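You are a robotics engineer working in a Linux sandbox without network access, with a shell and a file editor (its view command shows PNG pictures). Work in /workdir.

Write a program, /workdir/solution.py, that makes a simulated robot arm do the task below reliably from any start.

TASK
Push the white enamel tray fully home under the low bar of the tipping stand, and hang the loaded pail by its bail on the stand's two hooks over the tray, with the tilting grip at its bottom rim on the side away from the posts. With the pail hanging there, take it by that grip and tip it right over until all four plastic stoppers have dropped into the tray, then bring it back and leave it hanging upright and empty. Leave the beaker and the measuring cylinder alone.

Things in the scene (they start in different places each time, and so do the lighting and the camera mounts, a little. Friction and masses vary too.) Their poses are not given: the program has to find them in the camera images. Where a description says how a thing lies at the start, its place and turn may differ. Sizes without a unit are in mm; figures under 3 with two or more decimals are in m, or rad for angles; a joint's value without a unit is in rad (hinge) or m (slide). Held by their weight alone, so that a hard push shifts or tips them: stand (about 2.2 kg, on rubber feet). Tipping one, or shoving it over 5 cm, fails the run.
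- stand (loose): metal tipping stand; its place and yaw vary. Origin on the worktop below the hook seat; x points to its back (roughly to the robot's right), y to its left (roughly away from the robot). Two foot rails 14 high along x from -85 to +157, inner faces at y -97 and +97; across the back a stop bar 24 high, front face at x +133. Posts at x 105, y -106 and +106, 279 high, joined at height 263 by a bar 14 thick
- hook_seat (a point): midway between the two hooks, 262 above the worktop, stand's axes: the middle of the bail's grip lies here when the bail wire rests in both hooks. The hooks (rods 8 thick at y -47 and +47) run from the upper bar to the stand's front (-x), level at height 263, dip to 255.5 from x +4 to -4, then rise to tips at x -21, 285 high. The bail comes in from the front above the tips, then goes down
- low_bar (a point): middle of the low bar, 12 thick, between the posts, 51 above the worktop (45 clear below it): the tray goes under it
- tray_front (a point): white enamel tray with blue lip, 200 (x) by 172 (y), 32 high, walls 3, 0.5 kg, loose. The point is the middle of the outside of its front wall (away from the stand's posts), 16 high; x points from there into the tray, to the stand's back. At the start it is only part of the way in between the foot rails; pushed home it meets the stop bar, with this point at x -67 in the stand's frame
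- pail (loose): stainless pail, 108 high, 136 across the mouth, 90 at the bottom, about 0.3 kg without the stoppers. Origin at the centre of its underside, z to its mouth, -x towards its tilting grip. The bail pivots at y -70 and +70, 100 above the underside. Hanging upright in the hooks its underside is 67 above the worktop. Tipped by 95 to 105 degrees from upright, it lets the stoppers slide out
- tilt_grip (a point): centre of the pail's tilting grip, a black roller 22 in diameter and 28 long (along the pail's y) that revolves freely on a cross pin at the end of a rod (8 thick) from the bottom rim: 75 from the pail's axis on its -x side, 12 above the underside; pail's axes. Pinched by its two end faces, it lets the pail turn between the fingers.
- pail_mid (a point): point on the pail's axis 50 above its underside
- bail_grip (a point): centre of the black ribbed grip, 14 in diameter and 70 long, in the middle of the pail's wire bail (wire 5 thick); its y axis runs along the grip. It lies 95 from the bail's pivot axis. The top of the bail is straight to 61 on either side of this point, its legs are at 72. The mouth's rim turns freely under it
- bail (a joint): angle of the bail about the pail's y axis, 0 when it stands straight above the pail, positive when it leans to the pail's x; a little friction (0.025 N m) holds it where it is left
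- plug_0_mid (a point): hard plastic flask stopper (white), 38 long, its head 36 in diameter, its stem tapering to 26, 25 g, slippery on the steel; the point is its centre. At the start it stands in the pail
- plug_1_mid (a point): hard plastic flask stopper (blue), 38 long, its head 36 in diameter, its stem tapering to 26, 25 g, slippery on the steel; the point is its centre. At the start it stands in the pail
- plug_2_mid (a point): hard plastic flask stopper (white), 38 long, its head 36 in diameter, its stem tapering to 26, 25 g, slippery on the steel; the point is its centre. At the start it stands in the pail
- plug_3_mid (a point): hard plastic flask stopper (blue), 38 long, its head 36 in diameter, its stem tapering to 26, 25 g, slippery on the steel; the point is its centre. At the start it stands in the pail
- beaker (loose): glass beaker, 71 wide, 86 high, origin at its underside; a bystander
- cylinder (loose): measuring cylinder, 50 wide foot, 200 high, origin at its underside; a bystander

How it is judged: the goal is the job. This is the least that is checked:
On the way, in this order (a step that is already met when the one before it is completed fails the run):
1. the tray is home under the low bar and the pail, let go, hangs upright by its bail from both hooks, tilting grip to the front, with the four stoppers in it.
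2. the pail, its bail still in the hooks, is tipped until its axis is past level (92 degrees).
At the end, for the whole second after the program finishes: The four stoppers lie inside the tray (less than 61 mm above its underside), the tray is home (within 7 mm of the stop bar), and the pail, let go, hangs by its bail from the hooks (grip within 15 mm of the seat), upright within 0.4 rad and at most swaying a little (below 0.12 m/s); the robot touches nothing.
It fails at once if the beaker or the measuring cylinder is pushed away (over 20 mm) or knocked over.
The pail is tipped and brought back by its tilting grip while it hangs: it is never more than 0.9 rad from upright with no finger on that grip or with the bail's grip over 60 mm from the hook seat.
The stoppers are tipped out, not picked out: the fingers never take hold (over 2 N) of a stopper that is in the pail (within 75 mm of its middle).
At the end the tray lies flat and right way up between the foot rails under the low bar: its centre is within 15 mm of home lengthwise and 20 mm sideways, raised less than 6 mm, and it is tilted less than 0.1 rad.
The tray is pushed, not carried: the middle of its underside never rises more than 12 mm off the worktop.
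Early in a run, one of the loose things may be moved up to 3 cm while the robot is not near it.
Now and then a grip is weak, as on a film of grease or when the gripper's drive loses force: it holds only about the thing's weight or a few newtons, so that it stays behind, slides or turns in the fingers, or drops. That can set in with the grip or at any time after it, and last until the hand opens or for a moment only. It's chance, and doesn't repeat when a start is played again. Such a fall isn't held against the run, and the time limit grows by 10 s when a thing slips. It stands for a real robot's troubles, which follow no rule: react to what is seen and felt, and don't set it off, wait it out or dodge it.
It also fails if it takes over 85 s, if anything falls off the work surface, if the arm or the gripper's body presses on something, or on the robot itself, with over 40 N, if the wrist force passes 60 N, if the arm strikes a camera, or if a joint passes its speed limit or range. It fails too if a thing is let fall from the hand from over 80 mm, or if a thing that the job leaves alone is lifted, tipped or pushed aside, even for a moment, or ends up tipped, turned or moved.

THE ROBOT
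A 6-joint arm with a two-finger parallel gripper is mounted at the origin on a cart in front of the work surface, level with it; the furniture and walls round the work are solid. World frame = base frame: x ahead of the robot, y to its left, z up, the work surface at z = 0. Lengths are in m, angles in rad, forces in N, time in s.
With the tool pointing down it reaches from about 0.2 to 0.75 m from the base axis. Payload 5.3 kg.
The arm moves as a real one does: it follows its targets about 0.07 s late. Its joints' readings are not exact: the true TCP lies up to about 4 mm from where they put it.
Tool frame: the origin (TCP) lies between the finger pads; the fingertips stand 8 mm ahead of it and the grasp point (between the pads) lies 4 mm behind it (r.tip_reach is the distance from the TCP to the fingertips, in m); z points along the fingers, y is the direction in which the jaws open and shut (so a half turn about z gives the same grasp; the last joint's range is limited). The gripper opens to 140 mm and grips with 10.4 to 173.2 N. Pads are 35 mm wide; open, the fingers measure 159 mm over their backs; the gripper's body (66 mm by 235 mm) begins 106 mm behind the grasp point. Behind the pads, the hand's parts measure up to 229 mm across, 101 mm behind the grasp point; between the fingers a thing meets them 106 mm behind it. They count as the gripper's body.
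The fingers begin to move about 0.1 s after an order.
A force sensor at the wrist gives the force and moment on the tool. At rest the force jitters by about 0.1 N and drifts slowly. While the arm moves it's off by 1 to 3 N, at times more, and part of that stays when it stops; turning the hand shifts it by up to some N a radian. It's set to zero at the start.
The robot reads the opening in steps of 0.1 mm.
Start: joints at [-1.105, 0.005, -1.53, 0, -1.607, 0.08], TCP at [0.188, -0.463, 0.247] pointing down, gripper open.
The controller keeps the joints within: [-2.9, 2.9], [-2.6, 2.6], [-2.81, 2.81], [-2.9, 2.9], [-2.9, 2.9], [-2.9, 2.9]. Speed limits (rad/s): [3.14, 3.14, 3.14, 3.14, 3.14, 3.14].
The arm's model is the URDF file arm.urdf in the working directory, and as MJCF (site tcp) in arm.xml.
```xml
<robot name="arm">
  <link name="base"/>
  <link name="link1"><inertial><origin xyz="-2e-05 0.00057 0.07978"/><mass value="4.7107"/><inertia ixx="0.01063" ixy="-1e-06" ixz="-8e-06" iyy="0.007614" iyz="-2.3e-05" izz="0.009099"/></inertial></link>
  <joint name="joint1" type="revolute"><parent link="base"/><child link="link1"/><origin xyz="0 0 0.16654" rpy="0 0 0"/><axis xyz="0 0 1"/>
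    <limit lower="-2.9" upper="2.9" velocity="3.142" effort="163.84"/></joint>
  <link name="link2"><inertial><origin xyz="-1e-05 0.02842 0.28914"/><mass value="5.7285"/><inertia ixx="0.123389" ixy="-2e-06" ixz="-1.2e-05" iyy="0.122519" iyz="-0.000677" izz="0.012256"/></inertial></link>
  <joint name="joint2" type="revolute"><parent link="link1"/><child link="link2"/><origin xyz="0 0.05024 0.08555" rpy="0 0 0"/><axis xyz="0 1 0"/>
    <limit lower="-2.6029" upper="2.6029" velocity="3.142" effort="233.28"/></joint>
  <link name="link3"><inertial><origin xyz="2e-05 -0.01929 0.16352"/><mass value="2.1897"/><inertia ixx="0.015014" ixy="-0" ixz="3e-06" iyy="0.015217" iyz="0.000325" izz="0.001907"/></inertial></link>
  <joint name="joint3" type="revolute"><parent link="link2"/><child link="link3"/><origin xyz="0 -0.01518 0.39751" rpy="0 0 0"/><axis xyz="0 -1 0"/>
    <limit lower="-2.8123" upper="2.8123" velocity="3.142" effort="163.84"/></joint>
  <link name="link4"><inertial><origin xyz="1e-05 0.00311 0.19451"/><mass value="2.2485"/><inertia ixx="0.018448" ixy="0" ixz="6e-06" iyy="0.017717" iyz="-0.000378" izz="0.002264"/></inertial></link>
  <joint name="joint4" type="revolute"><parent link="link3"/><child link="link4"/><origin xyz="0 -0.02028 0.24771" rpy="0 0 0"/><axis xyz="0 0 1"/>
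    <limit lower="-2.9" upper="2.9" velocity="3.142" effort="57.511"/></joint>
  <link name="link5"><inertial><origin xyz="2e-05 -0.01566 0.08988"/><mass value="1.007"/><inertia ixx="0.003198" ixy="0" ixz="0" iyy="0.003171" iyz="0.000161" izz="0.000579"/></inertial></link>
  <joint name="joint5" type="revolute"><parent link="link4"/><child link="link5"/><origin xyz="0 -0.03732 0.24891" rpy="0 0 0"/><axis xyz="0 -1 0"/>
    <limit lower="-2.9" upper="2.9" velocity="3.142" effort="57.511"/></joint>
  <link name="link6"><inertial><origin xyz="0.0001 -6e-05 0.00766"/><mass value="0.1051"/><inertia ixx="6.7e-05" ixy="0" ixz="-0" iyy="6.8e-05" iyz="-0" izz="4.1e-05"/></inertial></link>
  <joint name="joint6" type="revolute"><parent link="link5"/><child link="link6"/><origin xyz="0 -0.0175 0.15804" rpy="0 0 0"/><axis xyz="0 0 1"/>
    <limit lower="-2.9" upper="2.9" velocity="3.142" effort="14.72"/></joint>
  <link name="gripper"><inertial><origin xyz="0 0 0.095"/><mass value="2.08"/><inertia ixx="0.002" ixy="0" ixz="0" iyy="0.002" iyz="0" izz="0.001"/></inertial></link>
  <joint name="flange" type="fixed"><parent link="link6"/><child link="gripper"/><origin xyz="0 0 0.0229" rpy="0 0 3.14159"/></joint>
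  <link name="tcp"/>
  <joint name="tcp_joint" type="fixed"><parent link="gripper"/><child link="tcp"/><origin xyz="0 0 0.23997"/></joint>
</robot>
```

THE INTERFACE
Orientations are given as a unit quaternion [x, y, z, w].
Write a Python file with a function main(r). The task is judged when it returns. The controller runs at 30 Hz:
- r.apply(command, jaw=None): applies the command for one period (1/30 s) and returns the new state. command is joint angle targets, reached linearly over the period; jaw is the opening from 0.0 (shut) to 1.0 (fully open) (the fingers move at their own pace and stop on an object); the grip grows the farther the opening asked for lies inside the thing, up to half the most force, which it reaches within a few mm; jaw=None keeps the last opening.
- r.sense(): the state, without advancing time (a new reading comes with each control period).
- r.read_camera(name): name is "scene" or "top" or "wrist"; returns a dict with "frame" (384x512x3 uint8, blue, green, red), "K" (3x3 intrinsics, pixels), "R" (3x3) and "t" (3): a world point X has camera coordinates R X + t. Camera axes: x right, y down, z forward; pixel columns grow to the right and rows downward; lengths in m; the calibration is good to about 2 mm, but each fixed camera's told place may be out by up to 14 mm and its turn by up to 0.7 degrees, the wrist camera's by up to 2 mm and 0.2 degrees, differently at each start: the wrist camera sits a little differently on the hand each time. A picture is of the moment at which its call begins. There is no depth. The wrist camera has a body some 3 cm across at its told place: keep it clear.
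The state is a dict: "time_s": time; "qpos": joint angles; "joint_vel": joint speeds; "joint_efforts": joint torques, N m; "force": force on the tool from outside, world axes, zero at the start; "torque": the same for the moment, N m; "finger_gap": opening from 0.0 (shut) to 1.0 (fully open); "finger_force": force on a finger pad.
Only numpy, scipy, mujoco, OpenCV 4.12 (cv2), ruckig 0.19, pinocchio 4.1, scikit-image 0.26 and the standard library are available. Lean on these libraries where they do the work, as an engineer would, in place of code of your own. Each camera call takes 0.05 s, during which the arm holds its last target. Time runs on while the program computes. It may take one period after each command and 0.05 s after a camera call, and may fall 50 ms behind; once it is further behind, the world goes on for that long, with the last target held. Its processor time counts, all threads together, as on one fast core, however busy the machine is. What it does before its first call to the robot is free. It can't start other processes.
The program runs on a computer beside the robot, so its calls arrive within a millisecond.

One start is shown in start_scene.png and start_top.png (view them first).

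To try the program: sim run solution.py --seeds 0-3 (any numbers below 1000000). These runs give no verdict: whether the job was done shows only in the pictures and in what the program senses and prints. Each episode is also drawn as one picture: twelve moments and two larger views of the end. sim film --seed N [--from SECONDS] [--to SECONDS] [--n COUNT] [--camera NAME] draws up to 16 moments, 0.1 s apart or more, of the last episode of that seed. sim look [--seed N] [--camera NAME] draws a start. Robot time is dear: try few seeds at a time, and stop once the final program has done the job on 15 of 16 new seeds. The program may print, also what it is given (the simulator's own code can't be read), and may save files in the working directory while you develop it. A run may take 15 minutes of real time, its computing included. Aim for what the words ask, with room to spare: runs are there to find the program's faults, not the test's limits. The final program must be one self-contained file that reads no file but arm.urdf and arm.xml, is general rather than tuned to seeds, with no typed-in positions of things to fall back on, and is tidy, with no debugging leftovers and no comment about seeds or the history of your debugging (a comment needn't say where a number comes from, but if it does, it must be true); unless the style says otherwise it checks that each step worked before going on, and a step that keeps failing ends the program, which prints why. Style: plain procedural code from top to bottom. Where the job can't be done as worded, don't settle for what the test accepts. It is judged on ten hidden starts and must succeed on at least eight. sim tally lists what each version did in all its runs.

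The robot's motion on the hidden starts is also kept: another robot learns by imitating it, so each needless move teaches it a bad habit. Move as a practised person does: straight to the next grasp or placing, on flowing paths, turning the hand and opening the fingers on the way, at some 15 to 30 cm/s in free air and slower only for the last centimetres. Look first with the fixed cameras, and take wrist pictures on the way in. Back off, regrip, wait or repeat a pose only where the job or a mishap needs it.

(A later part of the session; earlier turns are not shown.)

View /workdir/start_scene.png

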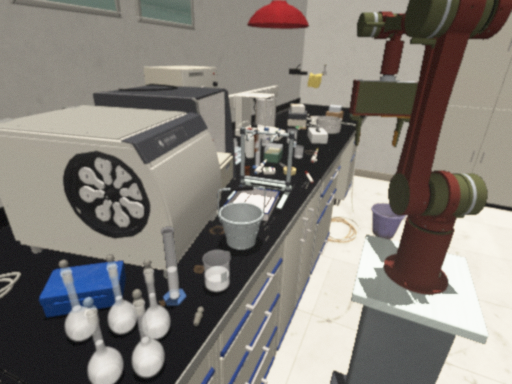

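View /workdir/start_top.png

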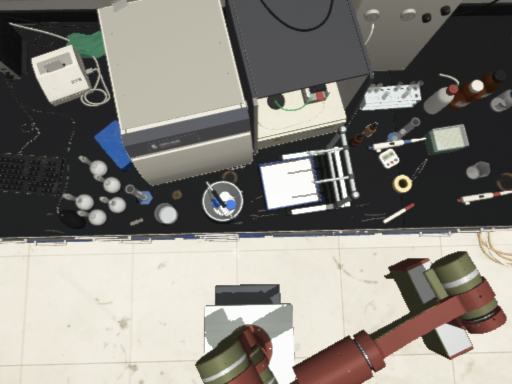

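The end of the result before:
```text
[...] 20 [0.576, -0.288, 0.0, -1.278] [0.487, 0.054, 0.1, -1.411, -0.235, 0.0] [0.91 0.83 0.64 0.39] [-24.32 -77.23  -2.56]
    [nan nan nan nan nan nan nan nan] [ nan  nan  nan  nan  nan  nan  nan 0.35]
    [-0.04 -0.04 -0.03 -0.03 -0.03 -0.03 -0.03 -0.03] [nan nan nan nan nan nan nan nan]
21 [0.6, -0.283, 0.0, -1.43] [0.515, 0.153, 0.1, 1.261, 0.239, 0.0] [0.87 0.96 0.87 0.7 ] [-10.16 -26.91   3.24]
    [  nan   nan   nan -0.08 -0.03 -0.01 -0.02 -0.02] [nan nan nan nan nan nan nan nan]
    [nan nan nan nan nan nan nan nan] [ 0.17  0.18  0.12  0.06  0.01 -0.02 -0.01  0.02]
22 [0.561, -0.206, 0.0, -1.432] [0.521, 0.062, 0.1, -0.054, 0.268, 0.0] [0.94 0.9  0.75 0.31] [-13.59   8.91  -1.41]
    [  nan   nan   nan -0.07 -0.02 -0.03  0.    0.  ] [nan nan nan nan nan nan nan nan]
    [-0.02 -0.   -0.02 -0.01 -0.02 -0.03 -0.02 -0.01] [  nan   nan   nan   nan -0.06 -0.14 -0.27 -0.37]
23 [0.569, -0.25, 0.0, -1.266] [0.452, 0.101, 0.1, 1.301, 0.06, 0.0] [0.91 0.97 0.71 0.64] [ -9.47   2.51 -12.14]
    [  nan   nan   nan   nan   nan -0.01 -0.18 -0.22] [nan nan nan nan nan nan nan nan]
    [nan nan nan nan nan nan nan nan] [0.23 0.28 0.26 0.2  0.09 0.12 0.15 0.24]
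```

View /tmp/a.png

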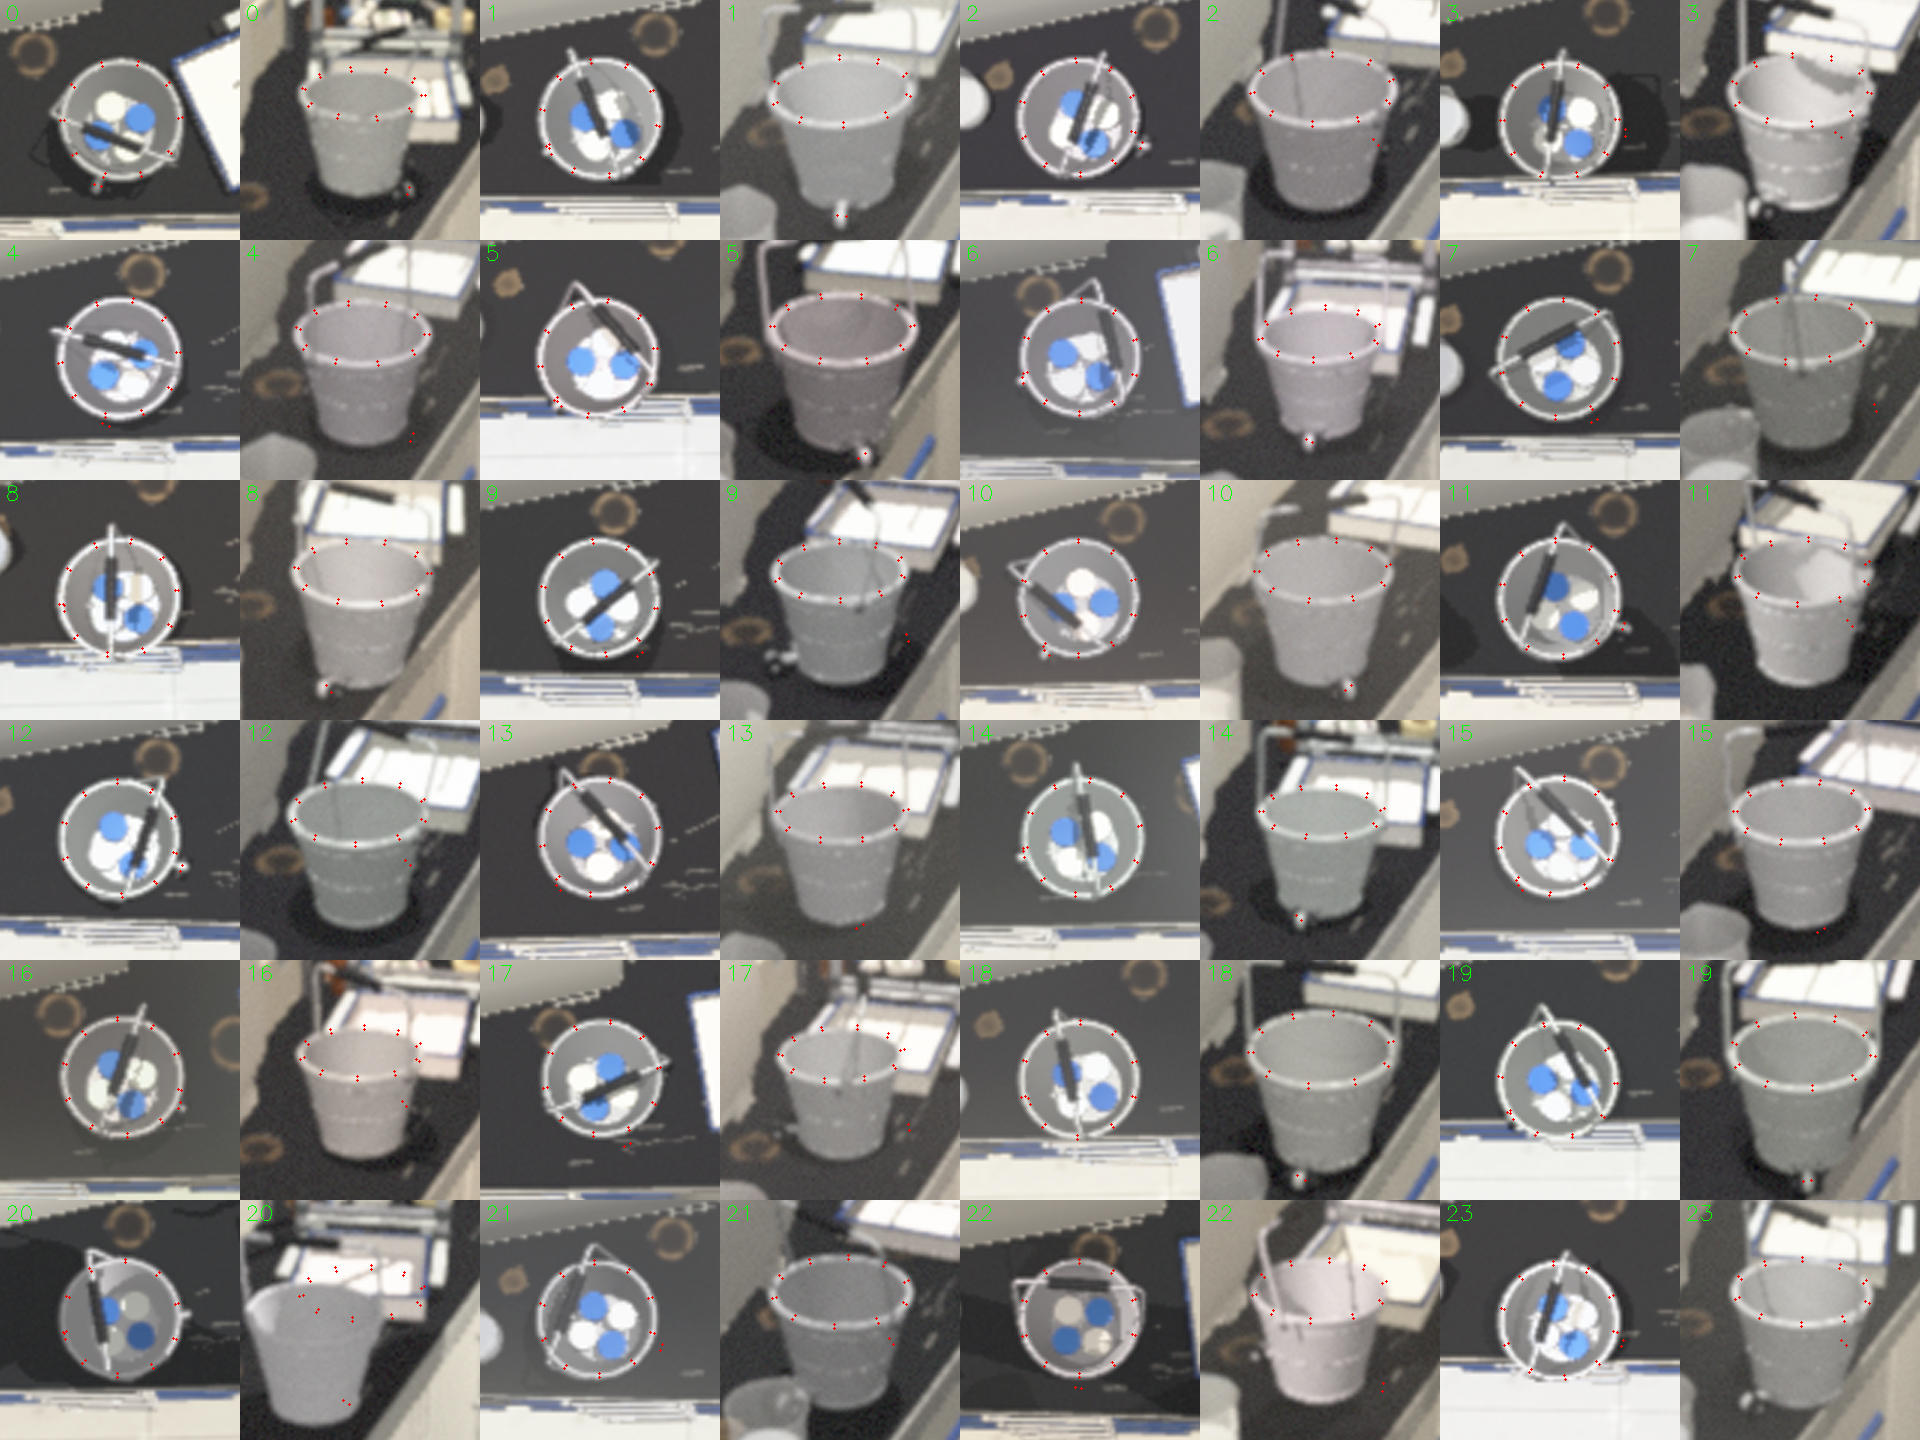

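```bash
cd /workdir; cat > solution.py <<'E'
"""Hang a pail on the tipping stand, push the tray home under it, and tip the stoppers into the tray.

Things are found by fitting models made of short rods to the pictures: roughly with the top camera,
then exactly with the wrist camera on the way in. The hand follows a sum of overlapping strokes,
so that its path flows from one into the next.

Poses are arrays in m and rad:
  stand, tray   x, y, z, yaw
  pail          x, y, z of the middle of the bail's pivot axis, yaw, lean of the bail, tilt of the pail
  hand          x, y, z of the grasp point, yaw, pitch, roll (all 0: fingers down, camera on the +x side)
"""
import itertools
from types import SimpleNamespace

import cv2
import mujoco
import numpy as np
import ruckig
from scipy.optimize import least_squares
from scipy.spatial.transform import Rotation

cv2.setNumThreads(1)

# The robot
PERIOD = 1 / 30
JAW_SPAN = 0.140
GRASP_POINT = np.array([0.0, 0.0, -0.004])
FINGER_HALF_WIDTH, FINGER_THICKNESS = 0.0175, 0.018
HAND_ROW = 278              # the gripper's body fills the wrist picture from this row down
JOINT_RANGE = np.array([2.88, 2.58, 2.79, 2.88, 2.88, 2.88])
JOINT_SPEED = 2.5
FORCE_LIMIT = 30.0

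# The things
BAIL_LENGTH, BAIL_GRIP = 0.095, 0.014
PIVOT_Z, RIM_Z, RIM_RADIUS, BASE_RADIUS = 0.100, 0.108, 0.068, 0.045
ROLLER, ROLLER_LENGTH = np.array([-0.075, 0.0, 0.012 - PIVOT_Z]), 0.028
SEAT_Z = 0.262
TRAY_HEIGHT, TRAY_HOME = 0.032, -0.067

# The way of doing it
FAST, BRISK, SLOW, CREEP = 0.30, 0.18, 0.05, 0.012
TURN_SPEED = 1.6
BAIL_DEPTH = 0.005          # the bail lies this far behind the grasp point
OVER_HOOKS_Z = 0.315
FRONT_PITCH = -0.35         # steep enough to miss the machines behind, flat enough to miss the pail's rim
PUSH_Z, PUSH_REACH = 0.030, 0.021
TRIES = 3


class Failure(Exception):
    """A step that cannot be made to work."""


# ---------------------------------------------------------------- geometry

def wrapped(angle):
    return (angle + np.pi) % (2 * np.pi) - np.pi


def to_world(pose, x, y=0.0, z=0.0):
    """A point given along the level axes of a pose."""
    return pose[:3] + Rotation.from_euler("z", pose[3]).apply([x, y, z])


def to_local(pose, point):
    return Rotation.from_euler("z", -pose[3]).apply(point[:3] - pose[:3])


def bail_grip(pail, extra=0.0):
    length = BAIL_LENGTH + extra
    return to_world(pail, length * np.sin(pail[4]), 0, length * np.cos(pail[4]))


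def roller_centre(pail, tilt):
    return to_world(pail, *Rotation.from_euler("y", tilt).apply(ROLLER))


def tool_axes(hand):
    return Rotation.from_euler("ZYX", hand[3:] + [0, 0, np.pi]).as_matrix()


def backed_off(hand, distance):
    return np.r_[hand[:3] - distance * tool_axes(hand)[:, 2], hand[3:]]


# ---------------------------------------------------------------- rod models

LIGHT, DARK, EITHER = 1, -1, 0


def rod(corners, radius, shade, piece):
    """A polyline (mm) cut into short pieces: rows of start, end, radius (m) and shade against the background."""
    rows = []
    for a, b in itertools.pairwise(np.array(corners, float)):
        cuts = np.linspace(a, b, max(1, round(np.linalg.norm(b - a) / piece)) + 1)
        rows += [[*p / 1000, *q / 1000, radius / 1000, shade] for p, q in itertools.pairwise(cuts)]
    return np.array(rows)


def mirrored(*parts):
    rods = np.vstack(parts)
    return np.vstack([rods, rods * [1, -1, 1, 1, -1, 1, 1, 1]])


STAND_RODS = mirrored(
    rod([(-60, 106, 14), (85, 106, 14)], 9, LIGHT, 20),         # foot rail
    rod([(105, 0, 51), (105, 90, 51)], 6, LIGHT, 12),           # low bar
    rod([(105, 0, 263), (105, 36, 263)], 7, EITHER, 7),         # upper bar, either side of a hook's clamp
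    rod([(105, 58, 263), (105, 90, 263)], 7, EITHER, 7),
    rod([(92, 47, 263), (20, 47, 263)], 4, EITHER, 8))          # hook
TRAY_RODS = mirrored(rod([(-0.5, 0, 32), (-0.5, 86.5, 32), (200.5, 86.5, 32), (200.5, 0, 32)], 2.2, LIGHT, 14))
RIM_RODS = rod([(68 * np.cos(a), 68 * np.sin(a), 8) for a in np.linspace(0, 2 * np.pi, 41)], 2.2, LIGHT, 20)
BAIL_RODS = mirrored(
    rod([(0, 0, 95), (0, 33, 95)], 7, DARK, 5),                 # grip
    rod([(0, 37, 95), (0, 61, 95)], 2.5, EITHER, 5),            # top wire
    rod([(0, 72, 80), (0, 72, 20)], 2.5, EITHER, 12))           # leg
STEM_RODS = rod([(-53, 0, -92), (-77, 0, -88)], 4, EITHER, 3)   # the tilting grip's rod


def placed(rods, origins, yaws, pitches=0.0):
    """The rods in the world for a batch of poses: shape (poses, rods, 8)."""
    turn = Rotation.from_euler("ZY", np.column_stack(np.broadcast_arrays(yaws, pitches))).inv().as_matrix()
    out = np.empty((len(turn), len(rods), 8), np.float32)
    out[..., 0:3] = rods[:, 0:3] @ turn + origins[:, None]
    out[..., 3:6] = rods[:, 3:6] @ turn + origins[:, None]
    out[..., 6:] = rods[:, 6:]
    return out


def stand_model(poses):
    return placed(STAND_RODS, poses[:, :3], poses[:, 3])


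def tray_model(poses):
    return placed(TRAY_RODS, poses[:, :3], poses[:, 3])


def rim_model(poses):
    return placed(RIM_RODS, poses[:, :3], poses[:, 3], poses[:, 5])


def bail_model(poses):
    return placed(BAIL_RODS, poses[:, :3], poses[:, 3], poses[:, 4])


def stem_model(poses):
    return placed(STEM_RODS, poses[:, :3], poses[:, 3], poses[:, 5])


def pail_model(poses):
    return np.concatenate([rim_model(poses), bail_model(poses)], axis=1)


# ---------------------------------------------------------------- seeing

def look(arm, name):
    """A picture as log brightness and log blueness; NaN where the hand is in the way."""
    tcp, axes = forward(arm, arm.state["qpos"])
    camera = arm.robot.read_camera(name)
    frame = cv2.GaussianBlur(camera["frame"].astype(np.float32), (0, 0), 0.6)
    blue, green, red = cv2.split(cv2.log(frame + 40))
    view = SimpleNamespace(K=camera["K"], R=camera["R"], t=camera["t"], eye=-camera["R"].T @ camera["t"],
                           grey=(blue + green + red) / 3, blue=blue - red)
    if name == "wrist":
        hidden = np.zeros(blue.shape, np.uint8)
        hidden[HAND_ROW:] = 1
        inner = gap(arm) / 2 - 0.002
        for side in (-1, 1):
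            corners = np.array(list(itertools.product(
                (-FINGER_HALF_WIDTH, FINGER_HALF_WIDTH + 0.002), (side * inner, side * (inner + FINGER_THICKNESS)),
                (-0.1, arm.robot.tip_reach))))
            pixels, _ = project(view, tcp + corners @ axes.T)
            cv2.fillConvexPoly(hidden, cv2.convexHull(pixels.astype(np.int32)), 1)
        view.grey[hidden > 0] = view.blue[hidden > 0] = np.nan
    return view


def project(view, points):
    p = points @ (view.K @ view.R).T.astype(np.float32) + (view.K @ view.t).astype(np.float32)
    depth = np.maximum(p[..., 2:], 0.01)
    return p[..., :2] / depth, depth


def sample(image, pixels):
    flat = pixels.reshape(-1, pixels.shape[-2], 2).astype(np.float32)
    values = cv2.remap(image, flat, None, cv2.INTER_LINEAR, borderMode=cv2.BORDER_CONSTANT, borderValue=np.nan)
    return values.reshape(pixels.shape[:-1])


def outline(view, rods):
    """Centre, unit normal and half width of each rod in the picture, in pixels."""
    (a, depth), (b, _) = project(view, rods[..., 0:3]), project(view, rods[..., 3:6])
    normal = (b - a)[..., ::-1] * np.float32([1, -1])
    normal /= np.hypot(normal[..., :1], normal[..., 1:]) + 1e-6
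    return (a + b) / 2, normal, rods[..., 6:7] * np.float32(view.K[0, 0]) / depth


def stands_out(left, right, shade):
    light, dark = np.minimum(left, right), np.minimum(-left, -right)
    return np.where(shade > 0, light, np.where(shade < 0, dark, np.maximum(light, dark)))


def contrast(view, image, rods, full=0.15):
    """How clearly (0 to 1) each rod shows against both its sides; NaN where it is out of sight."""
    centre, normal, half = outline(view, rods)
    side = normal * (half + 2)
    middle = sample(image, centre)
    step = stands_out(middle - sample(image, centre + side), middle - sample(image, centre - side), rods[..., 7])
    return np.clip(step / full, 0, 1)


def scan(view, image, rods, height, yaws):
    """Search the whole of the arm's reach for a level outline at a known height. Returns x, y and yaw."""
    cell, pad = 0.003, 80
    xs, ys = np.arange(0.1, 0.9, cell), np.arange(-0.75, 0.75, cell)
    grid = np.stack(np.broadcast_arrays(xs[None, :], ys[:, None], height), -1)
    plan = np.nan_to_num(sample(image, project(view, grid)[0]))
    ridges = np.clip(cv2.morphologyEx(plan, cv2.MORPH_TOPHAT, np.ones((5, 5))), 0, 0.25)
    ridges = np.pad(cv2.GaussianBlur(ridges, (0, 0), 1.0) - cv2.GaussianBlur(ridges, (0, 0), 4.0), pad)
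    found = []
    for yaw, turned in zip(yaws, placed(rods, np.zeros((len(yaws), 3)), yaws)):
        cells = np.round((turned[:, 0:2] + turned[:, 3:5]) / 2 / cell).astype(int) + pad
        score = sum(ridges[j:j + len(ys), i:i + len(xs)] for i, j in cells)
        j, i = np.unravel_index(score.argmax(), score.shape)
        found.append((score[j, i], xs[i], ys[j], yaw))
    return max(found)[1:]


def search(view, image, model, pose, grid):
    """The best pose on a grid round the given one; grid maps a coordinate to its reach and spacing."""
    axes = [np.arange(-reach, reach + 1e-9, spacing) for reach, spacing in grid.values()]
    offsets = np.stack(np.meshgrid(*axes), -1).reshape(-1, len(axes))
    poses = np.tile(pose, (len(offsets), 1))
    poses[:, list(grid)] += offsets
    return poses[np.argmax(np.nansum(contrast(view, image, model(poses)), axis=1))]


def refine(view, image, model, guess, spread):
    """Slide a model on to its edges in the picture; spread says how far each coordinate may be out.

    Returns the pose and the share of the model that shows there.
    """
    free = np.flatnonzero(spread)
    scale = np.array(spread)[free]
    nudge = 1e-3
    nudges = np.vstack([np.zeros(len(guess)), nudge * np.eye(len(guess))[free]])
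    pose = guess.copy()
    for reach in (5, 3, 2, 2):
        rods = model(pose + nudges)
        centres, normals, halves = outline(view, rods)
        centre, normal, half = centres[0], normals[0], np.maximum(halves[0], 1.0)
        shifts = np.arange(-reach, reach + 0.1, 0.25)
        out_left, in_left, in_right, out_right = (
            sample(image, centre[:, None] + normal[:, None] * (shifts + offset)[..., None])
            for offset in (-half - 0.8, -half + 0.8, half - 0.8, half + 0.8))
        left, right = in_left - out_left, in_right - out_right
        edges = np.nan_to_num(np.sqrt(np.abs(left * right)) * (stands_out(left, right, rods[0, :, 7:]) > 0.02))
        seen = edges.max(axis=1) > 0.05
        slope = ((centres[1:] - centre) * normal).sum(axis=2).T[seen] / nudge * scale
        jacobian = np.vstack([slope, np.eye(len(free))])
        wanted = np.r_[shifts[edges.argmax(axis=1)][seen], (guess - pose)[free] / scale]
        pose[free] += scale * least_squares(
            lambda x: jacobian @ x - wanted, np.zeros(len(free)), jac=lambda x: jacobian.copy(),
            loss="cauchy", f_scale=reach / 3, xtol=1e-2, ftol=1e-3).x
    shown = contrast(view, image, model(pose[None]))[0]
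    return pose, np.nansum(shown) / max(np.isfinite(shown).sum(), len(shown) / 2)


def around(reach):
    return {0: (reach, 0.004), 1: (reach, 0.004)}


def find_stand_and_tray(top):
    """The tray by its blue lip, then the stand, into whose rails it points."""
    x, y, yaw = scan(top, top.blue, TRAY_RODS, TRAY_HEIGHT, np.radians(np.arange(-180, 0, 5)))
    tray, tray_shown = refine(top, top.blue, tray_model, np.array([x, y, 0, yaw]), [0.01, 0.01, 0, 0.05])
    stand = search(top, top.grey, stand_model, np.r_[to_world(tray, 0.14), tray[3]],
                   {0: (0.05, 0.005), 1: (0.07, 0.005), 3: (0.12, 0.04)})
    stand, stand_shown = refine(top, top.grey, stand_model, stand, [0.01, 0.01, 0, 0.05])
    return stand, tray, min(stand_shown, tray_shown)


def find_pail(top):
    """The standing pail by its rim, then its bail. Its yaw may be half a turn out."""
    x, y, _ = scan(top, top.grey, RIM_RODS, RIM_Z, [0.0])
    pail, _ = refine(top, top.grey, rim_model, np.array([x, y, PIVOT_Z, 0, 0, 0]), [0.01, 0.01, 0, 0, 0, 0])
    pail = search(top, top.grey, bail_model, pail, {3: (np.pi / 2, 0.06), 4: (0.7, 0.035)})
    return refine(top, top.grey, pail_model, pail, [0.005, 0.005, 0, 0.1, 0.1, 0])


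def fit_pail(view, pail, reach):
    pail = search(view, view.grey, pail_model, pail, around(reach))
    pail, _ = refine(view, view.grey, rim_model, pail, [0.01, 0.01, 0.002, 0, 0, 0])
    pail = search(view, view.grey, bail_model, pail, {3: (0.3, 0.05), 4: (0.3, 0.03)})
    return refine(view, view.grey, pail_model, pail, [0.005, 0.005, 0.002, 0.1, 0.1, 0])


def half_turned(pail):
    return np.r_[pail[:3], wrapped(pail[3] + np.pi), -pail[4:]]


def stem_vote(view, pail):
    """Above 0 if the tilting grip's rod is where this pose of the standing pail has it, below 0 if opposite."""
    stems = stem_model(np.array([pail, half_turned(pail)]))
    middle = (stems[..., 0:3] + stems[..., 3:6]) / 2
    shown = contrast(view, view.grey, stems, full=0.4)
    for height in np.linspace(0.03, RIM_Z, 5):
        on_ray = middle + (view.eye - middle) * (height - middle[..., 2:]) / (view.eye[2] - middle[..., 2:])
        wall = np.interp(height, [0, RIM_Z], [BASE_RADIUS, RIM_RADIUS + 0.003])
        shown[np.linalg.norm(on_ray[..., :2] - pail[:2], axis=-1) < wall] = np.nan
    here, opposite = np.nansum(shown - 0.35, axis=1)
    return here - opposite


# ---------------------------------------------------------------- moving

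def connect(robot):
    model = mujoco.MjModel.from_xml_path("arm.xml")
    arm = SimpleNamespace(robot=robot, model=model, data=mujoco.MjData(model), state=robot.sense(), strokes=[])
    arm.joints, arm.opening = arm.state["qpos"].copy(), JAW_SPAN
    tcp, axes = forward(arm, arm.joints)
    angles = Rotation.from_matrix(axes @ np.diag([1, -1, -1])).as_euler("ZYX")
    arm.hand = np.r_[tcp + axes @ GRASP_POINT, angles]
    arm.goal = arm.hand.copy()
    return arm


def forward(arm, joints):
    arm.data.qpos[:] = joints
    mujoco.mj_kinematics(arm.model, arm.data)
    return arm.data.site_xpos[0].copy(), arm.data.site_xmat[0].reshape(3, 3).copy()


def inverse(arm, hand):
    """The joint angles for a hand pose, starting from the last ones."""
    axes = tool_axes(hand)
    tcp = hand[:3] - axes @ GRASP_POINT
    joints, jacobian = arm.joints.copy(), np.zeros((6, 6))
    for _ in range(10):
        tcp_now, axes_now = forward(arm, joints)
        error = np.r_[tcp - tcp_now, Rotation.from_matrix(axes @ axes_now.T).as_rotvec()]
        if np.abs(error).max() < 1e-5 and np.all(np.abs(joints) < JOINT_RANGE):
            return joints
        mujoco.mj_comPos(arm.model, arm.data)
        mujoco.mj_jacSite(arm.model, arm.data, jacobian[:3], jacobian[3:], 0)
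        joints += np.linalg.solve(jacobian, error)
    raise Failure("the arm cannot reach the next pose")


def gap(arm):
    return arm.state["finger_gap"] * JAW_SPAN


def add_stroke(arm, path, seconds, ramp=0.3):
    """Start a stroke on top of those under way. path(0..1) is a hand pose; seconds is its time at full speed."""
    seconds = max(seconds, 1e-3)
    wish, profile = ruckig.InputParameter(1), ruckig.Trajectory(1)
    wish.target_position = [1.0]
    wish.max_velocity = [1 / seconds]
    wish.max_acceleration = [1 / seconds / ramp]
    wish.max_jerk = [2 / seconds / ramp ** 2]
    ruckig.Ruckig(1).calculate(wish, profile)
    arm.strokes.append(SimpleNamespace(path=path, profile=profile, clock=0.0))
    arm.goal = arm.goal + path(1.0) - path(0.0)


def head_for(arm, hand, speed, ramp=0.3):
    change = hand - arm.goal
    seconds = max(np.linalg.norm(change[:3]) / speed, np.linalg.norm(change[3:]) / TURN_SPEED)
    add_stroke(arm, lambda s: s * change, seconds, ramp)


def time_left(arm):
    return max((stroke.profile.duration - stroke.clock for stroke in arm.strokes), default=0.0)


def step(arm):
    """One control period along the strokes, slowed if a joint would be too fast."""
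    seconds = PERIOD
    while True:
        hand = arm.goal - sum(
            stroke.path(1.0) - stroke.path(stroke.profile.at_time(stroke.clock + seconds)[0][0])
            for stroke in arm.strokes)
        joints = inverse(arm, hand)
        if np.abs(joints - arm.joints).max() <= JOINT_SPEED * PERIOD:
            break
        seconds *= 0.9
    for stroke in arm.strokes:
        stroke.clock += seconds
    arm.strokes = [stroke for stroke in arm.strokes if stroke.clock < stroke.profile.duration]
    arm.hand, arm.joints = hand, joints
    arm.state = arm.robot.apply(joints, jaw=arm.opening / JAW_SPAN)
    if np.linalg.norm(arm.state["force"]) > FORCE_LIMIT:
        raise Failure("the hand ran into something")


def run(arm, lead=0.0, until=lambda: False):
    """Move until the strokes have `lead` seconds to go (False), or until the condition holds (True)."""
    while time_left(arm) > lead:
        step(arm)
        if until():
            return True
    return False


def halt(arm):
    arm.strokes, arm.goal = [], arm.hand.copy()


def pause(arm, seconds):
    for _ in range(round(seconds / PERIOD)):
        step(arm)


def pinch(arm, width):
    """Close on a thing of this width. True if it is between the fingers."""
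    arm.opening = width - 0.008
    gaps = []
    while len(gaps) < 7 or abs(gaps[-1] - gaps[-3]) > 0.0003:
        step(arm)
        gaps.append(gap(arm))
    return abs(gap(arm) - width) < 0.004


def lost(arm, width):
    return gap(arm) < width - 0.005


def let_go(arm, width):
    arm.opening = width + 0.036
    for _ in range(30):
        step(arm)
        if gap(arm) > width + 0.012:
            return
    raise Failure("the fingers do not open")


# ---------------------------------------------------------------- the job

def survey(arm):
    for _ in range(TRIES):
        top = look(arm, "top")
        stand, tray, stand_shown = find_stand_and_tray(top)
        pail, pail_shown = find_pail(top)
        if min(stand_shown, pail_shown) > 0.45:
            return stand, tray, pail, stem_vote(top, pail)
    raise Failure("the top camera does not show the stand, the tray and the pail")


def approach_pail(arm, pail, vote):
    """Reach towards the pail and take a slanting look, which shows the side its tilting grip is on."""
    back = (arm.hand - pail)[:2] / np.linalg.norm((arm.hand - pail)[:2])
    forwards, sideways, _ = 0.2 * Rotation.from_euler("z", -arm.hand[3]).apply([*back, 0])
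    arm.opening = 0.07
    head_for(arm, np.r_[pail[:2] + 0.19 * back, 0.28, arm.hand[3], forwards, -sideways], FAST)
    run(arm, lead=0.3)
    for _ in range(TRIES):
        view = look(arm, "wrist")
        seen, shown = fit_pail(view, pail, 0.06)
        if shown > 0.4:
            return seen if vote + 2 * stem_vote(view, seen) > 0 else half_turned(seen)
        run(arm)
    raise Failure("the wrist camera does not show the pail")


def choose_turns(arm, pail, stand):
    """The hand's yaw at the pail, and its yaw from the pail's, that need the least turning all told."""
    options = []
    for side in (np.pi / 2, -np.pi / 2):
        bearing = np.arctan2(pail[1], pail[0])
        from_base = wrapped(pail[3] + side - bearing)
        yaws = [arm.goal[3], bearing + from_base, stand[3] + side, stand[3]]
        options.append((abs(from_base) > 2.7, np.abs(np.diff(yaws)).sum(), yaws[1], side))
    return min(options)[2:]


def bail_grasp(pail, yaw, side):
    """Hand pose and jaw opening for the bail.

    The hand leans a little towards the robot, away from the machines; the closing jaws swing the bail into line.
    """
    outwards = np.cos(pail[3] - np.arctan2(pail[1], pail[0]))
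    lean = np.clip(-0.2 * outwards, pail[4] - 0.45, pail[4] + 0.45)
    centre = bail_grip(np.r_[pail[:4], lean], -BAIL_DEPTH)
    opening = BAIL_GRIP + 2 * (BAIL_LENGTH * abs(np.sin(lean - pail[4])) + 0.018)
    return np.r_[centre, yaw + wrapped(pail[3] + side - yaw), 0, lean * np.sign(side)], min(opening, JAW_SPAN)


def take_bail(arm, pail, stand):
    """Returns the pail's pose, the hand's yaw from the pail's, and whether the bail is held."""
    yaw, side = choose_turns(arm, pail, stand)
    hand, arm.opening = bail_grasp(pail, yaw, side)
    head_for(arm, backed_off(hand, 0.075), FAST)
    run(arm, lead=0.25)
    pail, shown = fit_pail(look(arm, "wrist"), pail, 0.036)
    if shown < 0.4:
        return pail, side, False
    hand, arm.opening = bail_grasp(pail, yaw, side)
    head_for(arm, hand, BRISK)
    run(arm)
    return pail, side, pinch(arm, BAIL_GRIP)


def carry_to_hooks(arm, stand, side):
    """Lift the pail and hook its bail on. Returns the stand's pose and whether the pail came along."""
    def dropped():
        return lost(arm, BAIL_GRIP)

    def at(x, z):
        return np.r_[to_world(stand, x, 0, z - BAIL_DEPTH), stand[3] + side, 0, 0]

    head_for(arm, arm.goal + [0, 0, 0.06, 0, 0, 0], BRISK)
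    if run(arm, lead=0.35, until=dropped):
        return stand, False
    head_for(arm, at(-0.075, OVER_HOOKS_Z), 0.25, ramp=0.45)
    if run(arm, lead=0.3, until=dropped):
        return stand, False
    for _ in range(TRIES):
        view = look(arm, "wrist")
        seen = search(view, view.grey, stand_model, stand, around(0.048))
        seen, shown = refine(view, view.grey, stand_model, seen, [0.01, 0.01, 0.003, 0.05])
        if shown > 0.45:
            break
        run(arm)
    else:
        raise Failure("the wrist camera does not show the hooks")
    stand = seen
    head_for(arm, at(0, OVER_HOOKS_Z), 0.12)
    if run(arm, lead=0.3, until=dropped):
        return stand, False
    head_for(arm, at(0, SEAT_Z + 0.012), 0.08)
    carrying = arm.state["force"][2]

    def resting():
        return arm.state["force"][2] > carrying + 4.5

    if not run(arm, lead=0.25, until=resting):
        head_for(arm, at(0, SEAT_Z - 0.003), 0.025, ramp=0.2)
        run(arm, until=resting)
    halt(arm)
    return stand, True


def fit_hanging_pail(view, stand):
    def hanging(poses):
        """Poses hold the bail's grip in the stand's axes, in place of the pivot in the world's."""
        return np.array([np.r_[to_world(stand, x - BAIL_LENGTH * np.sin(lean), y, z - BAIL_LENGTH * np.cos(lean)),
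                               stand[3] + yaw, lean, tilt] for x, y, z, yaw, lean, tilt in poses])

    def model(poses):
        return np.concatenate([rim_model(hanging(poses)), stem_model(hanging(poses))], axis=1)

    pose = search(view, view.grey, model, np.array([0, 0, SEAT_Z, 0, 0, 0]), {1: (0.006, 0.003), 4: (0.15, 0.03)})
    pose, shown = refine(view, view.grey, model, pose, [0.001, 0.004, 0.001, 0.01, 0.1, 0.1])
    return hanging([pose])[0], shown


def push_tray(arm, stand, tray_x):
    def at(x, z, roll):
        return np.r_[to_world(stand, x, 0, z), stand[3], FRONT_PITCH, roll]

    head_for(arm, arm.goal + [0, 0, 0.05, 0, 0, 0], BRISK)
    run(arm, lead=0.3)
    head_for(arm, at(-0.15, 0.27, 0.4), FAST)
    run(arm, lead=0.9)
    arm.opening = 0.0
    run(arm, lead=0.4)
    head_for(arm, at(tray_x - PUSH_REACH - 0.02, PUSH_Z, 0.55), FAST)
    run(arm, lead=0.6)
    view = look(arm, "wrist")
    run(arm, lead=0.15)
    head_for(arm, at(TRAY_HOME - PUSH_REACH - 0.007, PUSH_Z, 0.3), 0.10)
    run(arm, lead=0.15)
    forwards = to_world(stand, 1) - stand[:3]
    sliding = arm.state["force"] @ forwards
    head_for(arm, at(TRAY_HOME - PUSH_REACH + 0.008, PUSH_Z, 0.3), CREEP, ramp=0.15)
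    run(arm, until=lambda: arm.state["force"] @ forwards < min(sliding, -2) - 4)
    halt(arm)


def tip(arm, pail, angle):
    def arc(start, end):
        def path(s):
            tilt = start + s * (end - start)
            return np.r_[roller_centre(pail, tilt), 0, 0.2 * np.tanh(2 * (tilt - pail[5])), 0]
        return path

    add_stroke(arm, arc(pail[5], angle), (angle - pail[5]) / 0.7)
    run(arm)
    look(arm, "wrist")
    pause(arm, 0.6)
    add_stroke(arm, arc(angle, pail[5]), (angle - pail[5]) / 1.3)
    run(arm)


def main(r):
    arm = connect(r)
    try:
        stand, tray, rough, vote = survey(arm)
        tray_x = to_local(stand, tray)[0]
        pail = approach_pail(arm, rough, vote)
        stand[:2] += (pail - rough)[:2]
        pail, side, held = take_bail(arm, pail, stand)
        print("pail", pail, held)
        stand, held = carry_to_hooks(arm, stand, side)
        print("stand", stand, held)
        let_go(arm, BAIL_GRIP)
        push_tray(arm, stand, tray_x)
        arm.opening = ROLLER_LENGTH + 0.036
        head_for(arm, np.r_[to_world(stand, -0.105, 0, 0.06), stand[3], FRONT_PITCH, 0], BRISK)
        run(arm, lead=0.1)
        pail, shown = fit_hanging_pail(look(arm, "wrist"), stand)
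        print("hanging", to_local(stand, pail), pail[3:], shown)
        head_for(arm, np.r_[roller_centre(pail, pail[5]), stand[3], FRONT_PITCH, 0], 0.1)
        run(arm)
        look(arm, "wrist")
        print("roller", pinch(arm, ROLLER_LENGTH))
        look(arm, "wrist")
        tip(arm, pail, np.radians(108))
        look(arm, "wrist")
        let_go(arm, ROLLER_LENGTH)
        head_for(arm, backed_off(arm.goal, 0.05), BRISK)
        run(arm)
        look(arm, "wrist"), look(arm, "top"), look(arm, "scene")
    except Failure as failure:
        print("Stopped:", failure)
E
cat > dev/rec.py <<'E'
import sys,pickle,time,os,traceback
sys.path.insert(0,'/workdir')
import numpy as np
import solution
class Proxy:
    def __init__(s,r): s.r=r;s.tip_reach=r.tip_reach;s.log=[];s.pics=[];s.st=None
    def sense(s): s.st=s.r.sense();return s.st
    def apply(s,q,jaw=None):
        s.st=s.r.apply(q,jaw=jaw);f=sys._getframe(1);names=[]
        while f and f.f_code.co_name!='main': names.append(f.f_code.co_name);f=f.f_back
        s.log.append(dict(s.st,q=np.array(q),jaw=jaw,where='/'.join(names[::-1])));return s.st
    def read_camera(s,n):
        c=s.r.read_camera(n);s.pics.append(dict(c,name=n,s=s.st,where=sys._getframe(2).f_code.co_name));return c
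def main(r):
    np.set_printoptions(precision=4,suppress=True,linewidth=200)
    p=Proxy(r);tag='%d'%(time.time_ns()//1000%10**11)
    try: solution.main(p)
    except Exception: print(traceback.format_exc())
    print('rec',tag)
    pickle.dump(dict(log=p.log,pics=p.pics),open('/workdir/data/run_%s.pkl'%tag,'wb'))
E
cat > dev/fake.py <<'E'
# kinematic dry run of the motion, with perception stubbed, to check reach and clearances
import sys,os;os.chdir('/workdir');sys.path[:0]=['/workdir','/workdir/dev']
import numpy as np,solution as S,clear as C
from types import SimpleNamespace as NS
np.set_printoptions(precision=3,suppress=True,linewidth=200)
class R:
    tip_reach=.008
    def __init__(s): s.q=np.array([-1.105,.005,-1.53,0,-1.607,.08]);s.t=0;s.g=1;s.log=[]
    def sense(s): return dict(qpos=s.q,finger_gap=s.g,force=np.zeros(3),time_s=s.t)
    def apply(s,q,jaw):
        s.v=abs(q-s.q).max()*30;s.q=q;s.t+=1/30
        lo={6:.1,20:.2}.get(round(jaw*140),0);s.g=max(s.g+np.clip(jaw-s.g,-.03,.03),lo)
        f=sys._getframe(1);arm=f.f_locals['arm']
        while f.f_back.f_code.co_name!='main':f=f.f_back
        s.log.append((f.f_code.co_name,arm.hand.copy(),q,s.v));return s.sense()
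rng=np.random.default_rng(0)
for k in range(int(sys.argv[1])):
    st=np.array([rng.uniform(.555,.61),rng.uniform(-.33,-.22),0,rng.uniform(-1.47,-1.15)])
    pail=np.array([rng.uniform(.45,.53),rng.uniform(-.02,.14),.1,rng.uniform(-3.14,3.14),rng.uniform(-.4,.4),0])
    tray=np.r_[S.to_world(st,rng.uniform(-.16,-.125)),st[3]]
    S.survey=lambda a:(st.copy(),tray,pail,1);S.look=lambda *a:NS(grey=0,blue=0);S.fit_pail=lambda v,p,r:(p,1);S.stem_vote=lambda *a:1
    S.search=lambda v,i,m,p,g:p;S.refine=lambda v,i,m,p,g:(p,1);S.print=lambda *a:print(*a) if a[0]=='Stopped:' else 0
    r=R();S.main(r);out={}
    for n,h,q,v in r.log:
        P=C.hand(h);o=out.setdefault(n,[9,9]);o[0]=min(o[0],C.furn(P));o[1]=min(o[1],C.hung(P,st))
    print(st[[0,1,3]],pail[[0,1,3,4]],'T %.1f v %.2f'%(r.t,max(l[3] for l in r.log)),np.abs([l[2] for l in r.log]).max(0),{n[:6]:'%.0f/%.0f'%(o[0]*1e3,o[1]*1e3) for n,o in out.items()})
E
python3 dev/fake.py 16
```

```text
[ 0.59  -0.3   -1.457] [0.451 0.11  2.592 0.085] T 22.5 v 2.49 [1.105 0.465 2.416 0.666 1.812 2.595] {'approa': '198/166', 'take_b': '89/221', 'carry_': '37/71', 'let_go': '63/17', 'push_t': '51/23', 'run': '44/17', 'pinch': '63/17', 'tip': '63/17'}
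[ 0.585 -0.227 -1.209] [ 0.45   0.117 -2.929  0.184] T 22.2 v 2.47 [1.105 0.491 2.562 0.392 1.778 1.741] {'approa': '194/144', 'take_b': '99/187', 'carry_': '66/71', 'let_go': '26/17', 'push_t': '62/23', 'run': '26/17', 'pinch': '26/17', 'tip': '26/17'}
[ 0.602 -0.27  -1.374] [ 0.484 -0.015 -2.36   0.136] T 21.4 v 2.46 [1.105 0.459 2.436 0.605 1.81  1.818] {'approa': '238/142', 'take_b': '77/145', 'carry_': '62/71', 'let_go': '39/17', 'push_t': '40/23', 'run': '23/17', 'pinch': '39/17', 'tip': '37/17'}
[ 0.589 -0.288 -1.151] [0.528 0.09  0.945 0.151] T 22.7 v 1.72 [1.105 0.464 2.476 0.373 1.804 2.408] {'approa': '153/141', 'take_b': '17/198', 'carry_': '10/71', 'let_go': '66/17', 'push_t': '91/23', 'run': '56/17', 'pinch': '66/17', 'tip': '64/17'}
[ 0.562 -0.251 -1.302] [0.475 0.058 2.446 0.347] T 22.8 v 2.50 [1.105 0.493 2.57  0.498 1.768 2.613] {'approa': '204/123', 'take_b': '83/154', 'carry_': '46/71', 'let_go': '40/17', 'push_t': '77/23', 'run': '37/17', 'pinch': '40/17', 'tip': '39/17'}
[ 0.586 -0.295 -1.28 ] [ 0.477  0.043  2.451 -0.218] T 23.0 v 2.49 [1.105 0.446 2.472 0.384 1.805 2.579] {'approa': '215/148', 'take_b': '84/183', 'carry_': '47/71', 'let_go': '68/17', 'push_t': '84/23', 'run': '44/17', 'pinch': '68/17', 'tip': '65/17'}
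[ 0.56  -0.238 -1.218] [ 0.469  0.12  -2.772 -0.131] T 22.7 v 2.49 [1.105 0.57  2.612 0.388 1.763 1.525] {'approa': '179/125', 'take_b': '75/185', 'carry_': '66/71', 'let_go': '52/17', 'push_t': '88/23', 'run': '52/17', 'pinch': '52/17', 'tip': '52/17'}
[ 0.58  -0.242 -1.396] [ 0.454  0.045 -1.893 -0.327] T 22.2 v 2.48 [1.105 0.365 2.487 0.713 1.779 2.019] {'approa': '230/135', 'take_b': '92/147', 'carry_': '90/71', 'let_go': '24/17', 'push_t': '45/23', 'run': '-1/17', 'pinch': '24/17', 'tip': '21/17'}
[ 0.571 -0.256 -1.406] [ 0.525  0.038 -2.477  0.103] T 21.6 v 2.47 [1.105 0.38  2.493 0.658 1.777 1.922] {'approa': '178/115', 'take_b': '29/141', 'carry_': '29/71', 'let_go': '38/17', 'push_t': '59/23', 'run': '11/17', 'pinch': '38/17', 'tip': '35/17'}
[ 0.579 -0.225 -1.31 ] [0.484 0.079 3.109 0.359] T 22.2 v 2.42 [1.105 0.432 2.534 0.615 1.773 1.93 ] {'approa': '189/126', 'take_b': '67/153', 'carry_': '43/71', 'let_go': '13/17', 'push_t': '49/23', 'run': '13/17', 'pinch': '13/17', 'tip': '13/17'}
[ 0.597 -0.275 -1.301] [0.513 0.046 1.473 0.169] T 22.8 v 1.38 [1.105 0.449 2.451 0.386 1.806 2.593] {'approa': '183/139', 'take_b': '25/171', 'carry_': '7/71', 'let_go': '49/17', 'push_t': '55/23', 'run': '21/17', 'pinch': '49/17', 'tip': '46/17'}
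[ 0.561 -0.25  -1.173] [ 0.527 -0.018  2.284  0.385] T 22.8 v 2.48 [1.105 0.556 2.549 0.384 1.767 2.599] {'approa': '210/108', 'take_b': '66/109', 'carry_': '30/71', 'let_go': '62/17', 'push_t': '98/23', 'run': '62/17', 'pinch': '62/17', 'tip': '62/17'}
[ 0.563 -0.223 -1.185] [ 0.516  0.057 -1.681  0.242] T 22.0 v 2.49 [1.105 0.559 2.577 0.388 1.761 1.459] {'approa': '176/109', 'take_b': '21/126', 'carry_': '21/71', 'let_go': '48/17', 'push_t': '85/23', 'run': '48/17', 'pinch': '48/17', 'tip': '48/17'}
[ 0.57  -0.271 -1.328] [ 0.524 -0.014  1.457  0.091] T 22.8 v 1.42 [1.105 0.452 2.548 0.534 1.78  2.617] {'approa': '210/114', 'take_b': '25/115', 'carry_': '16/71', 'let_go': '50/17', 'push_t': '69/23', 'run': '32/17', 'pinch': '50/17', 'tip': '48/17'}
[ 0.595 -0.328 -1.227] [ 0.491  0.129 -2.725  0.273] T 22.8 v 2.13 [1.105 0.521 2.444 0.373 1.834 1.468] {'approa': '159/172', 'take_b': '51/245', 'carry_': '45/71', 'let_go': '93/17', 'push_t': '105/23', 'run': '74/17', 'pinch': '93/17', 'tip': '93/17'}
[ 0.574 -0.283 -1.161] [ 0.495  0.021 -1.622  0.31 ] T 22.3 v 2.18 [1.105 0.519 2.529 0.376 1.788 1.307] {'approa': '213/131', 'take_b': '47/160', 'carry_': '47/71', 'let_go': '70/17', 'push_t': '108/23', 'run': '66/17', 'pinch': '70/17', 'tip': '69/17'}
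```

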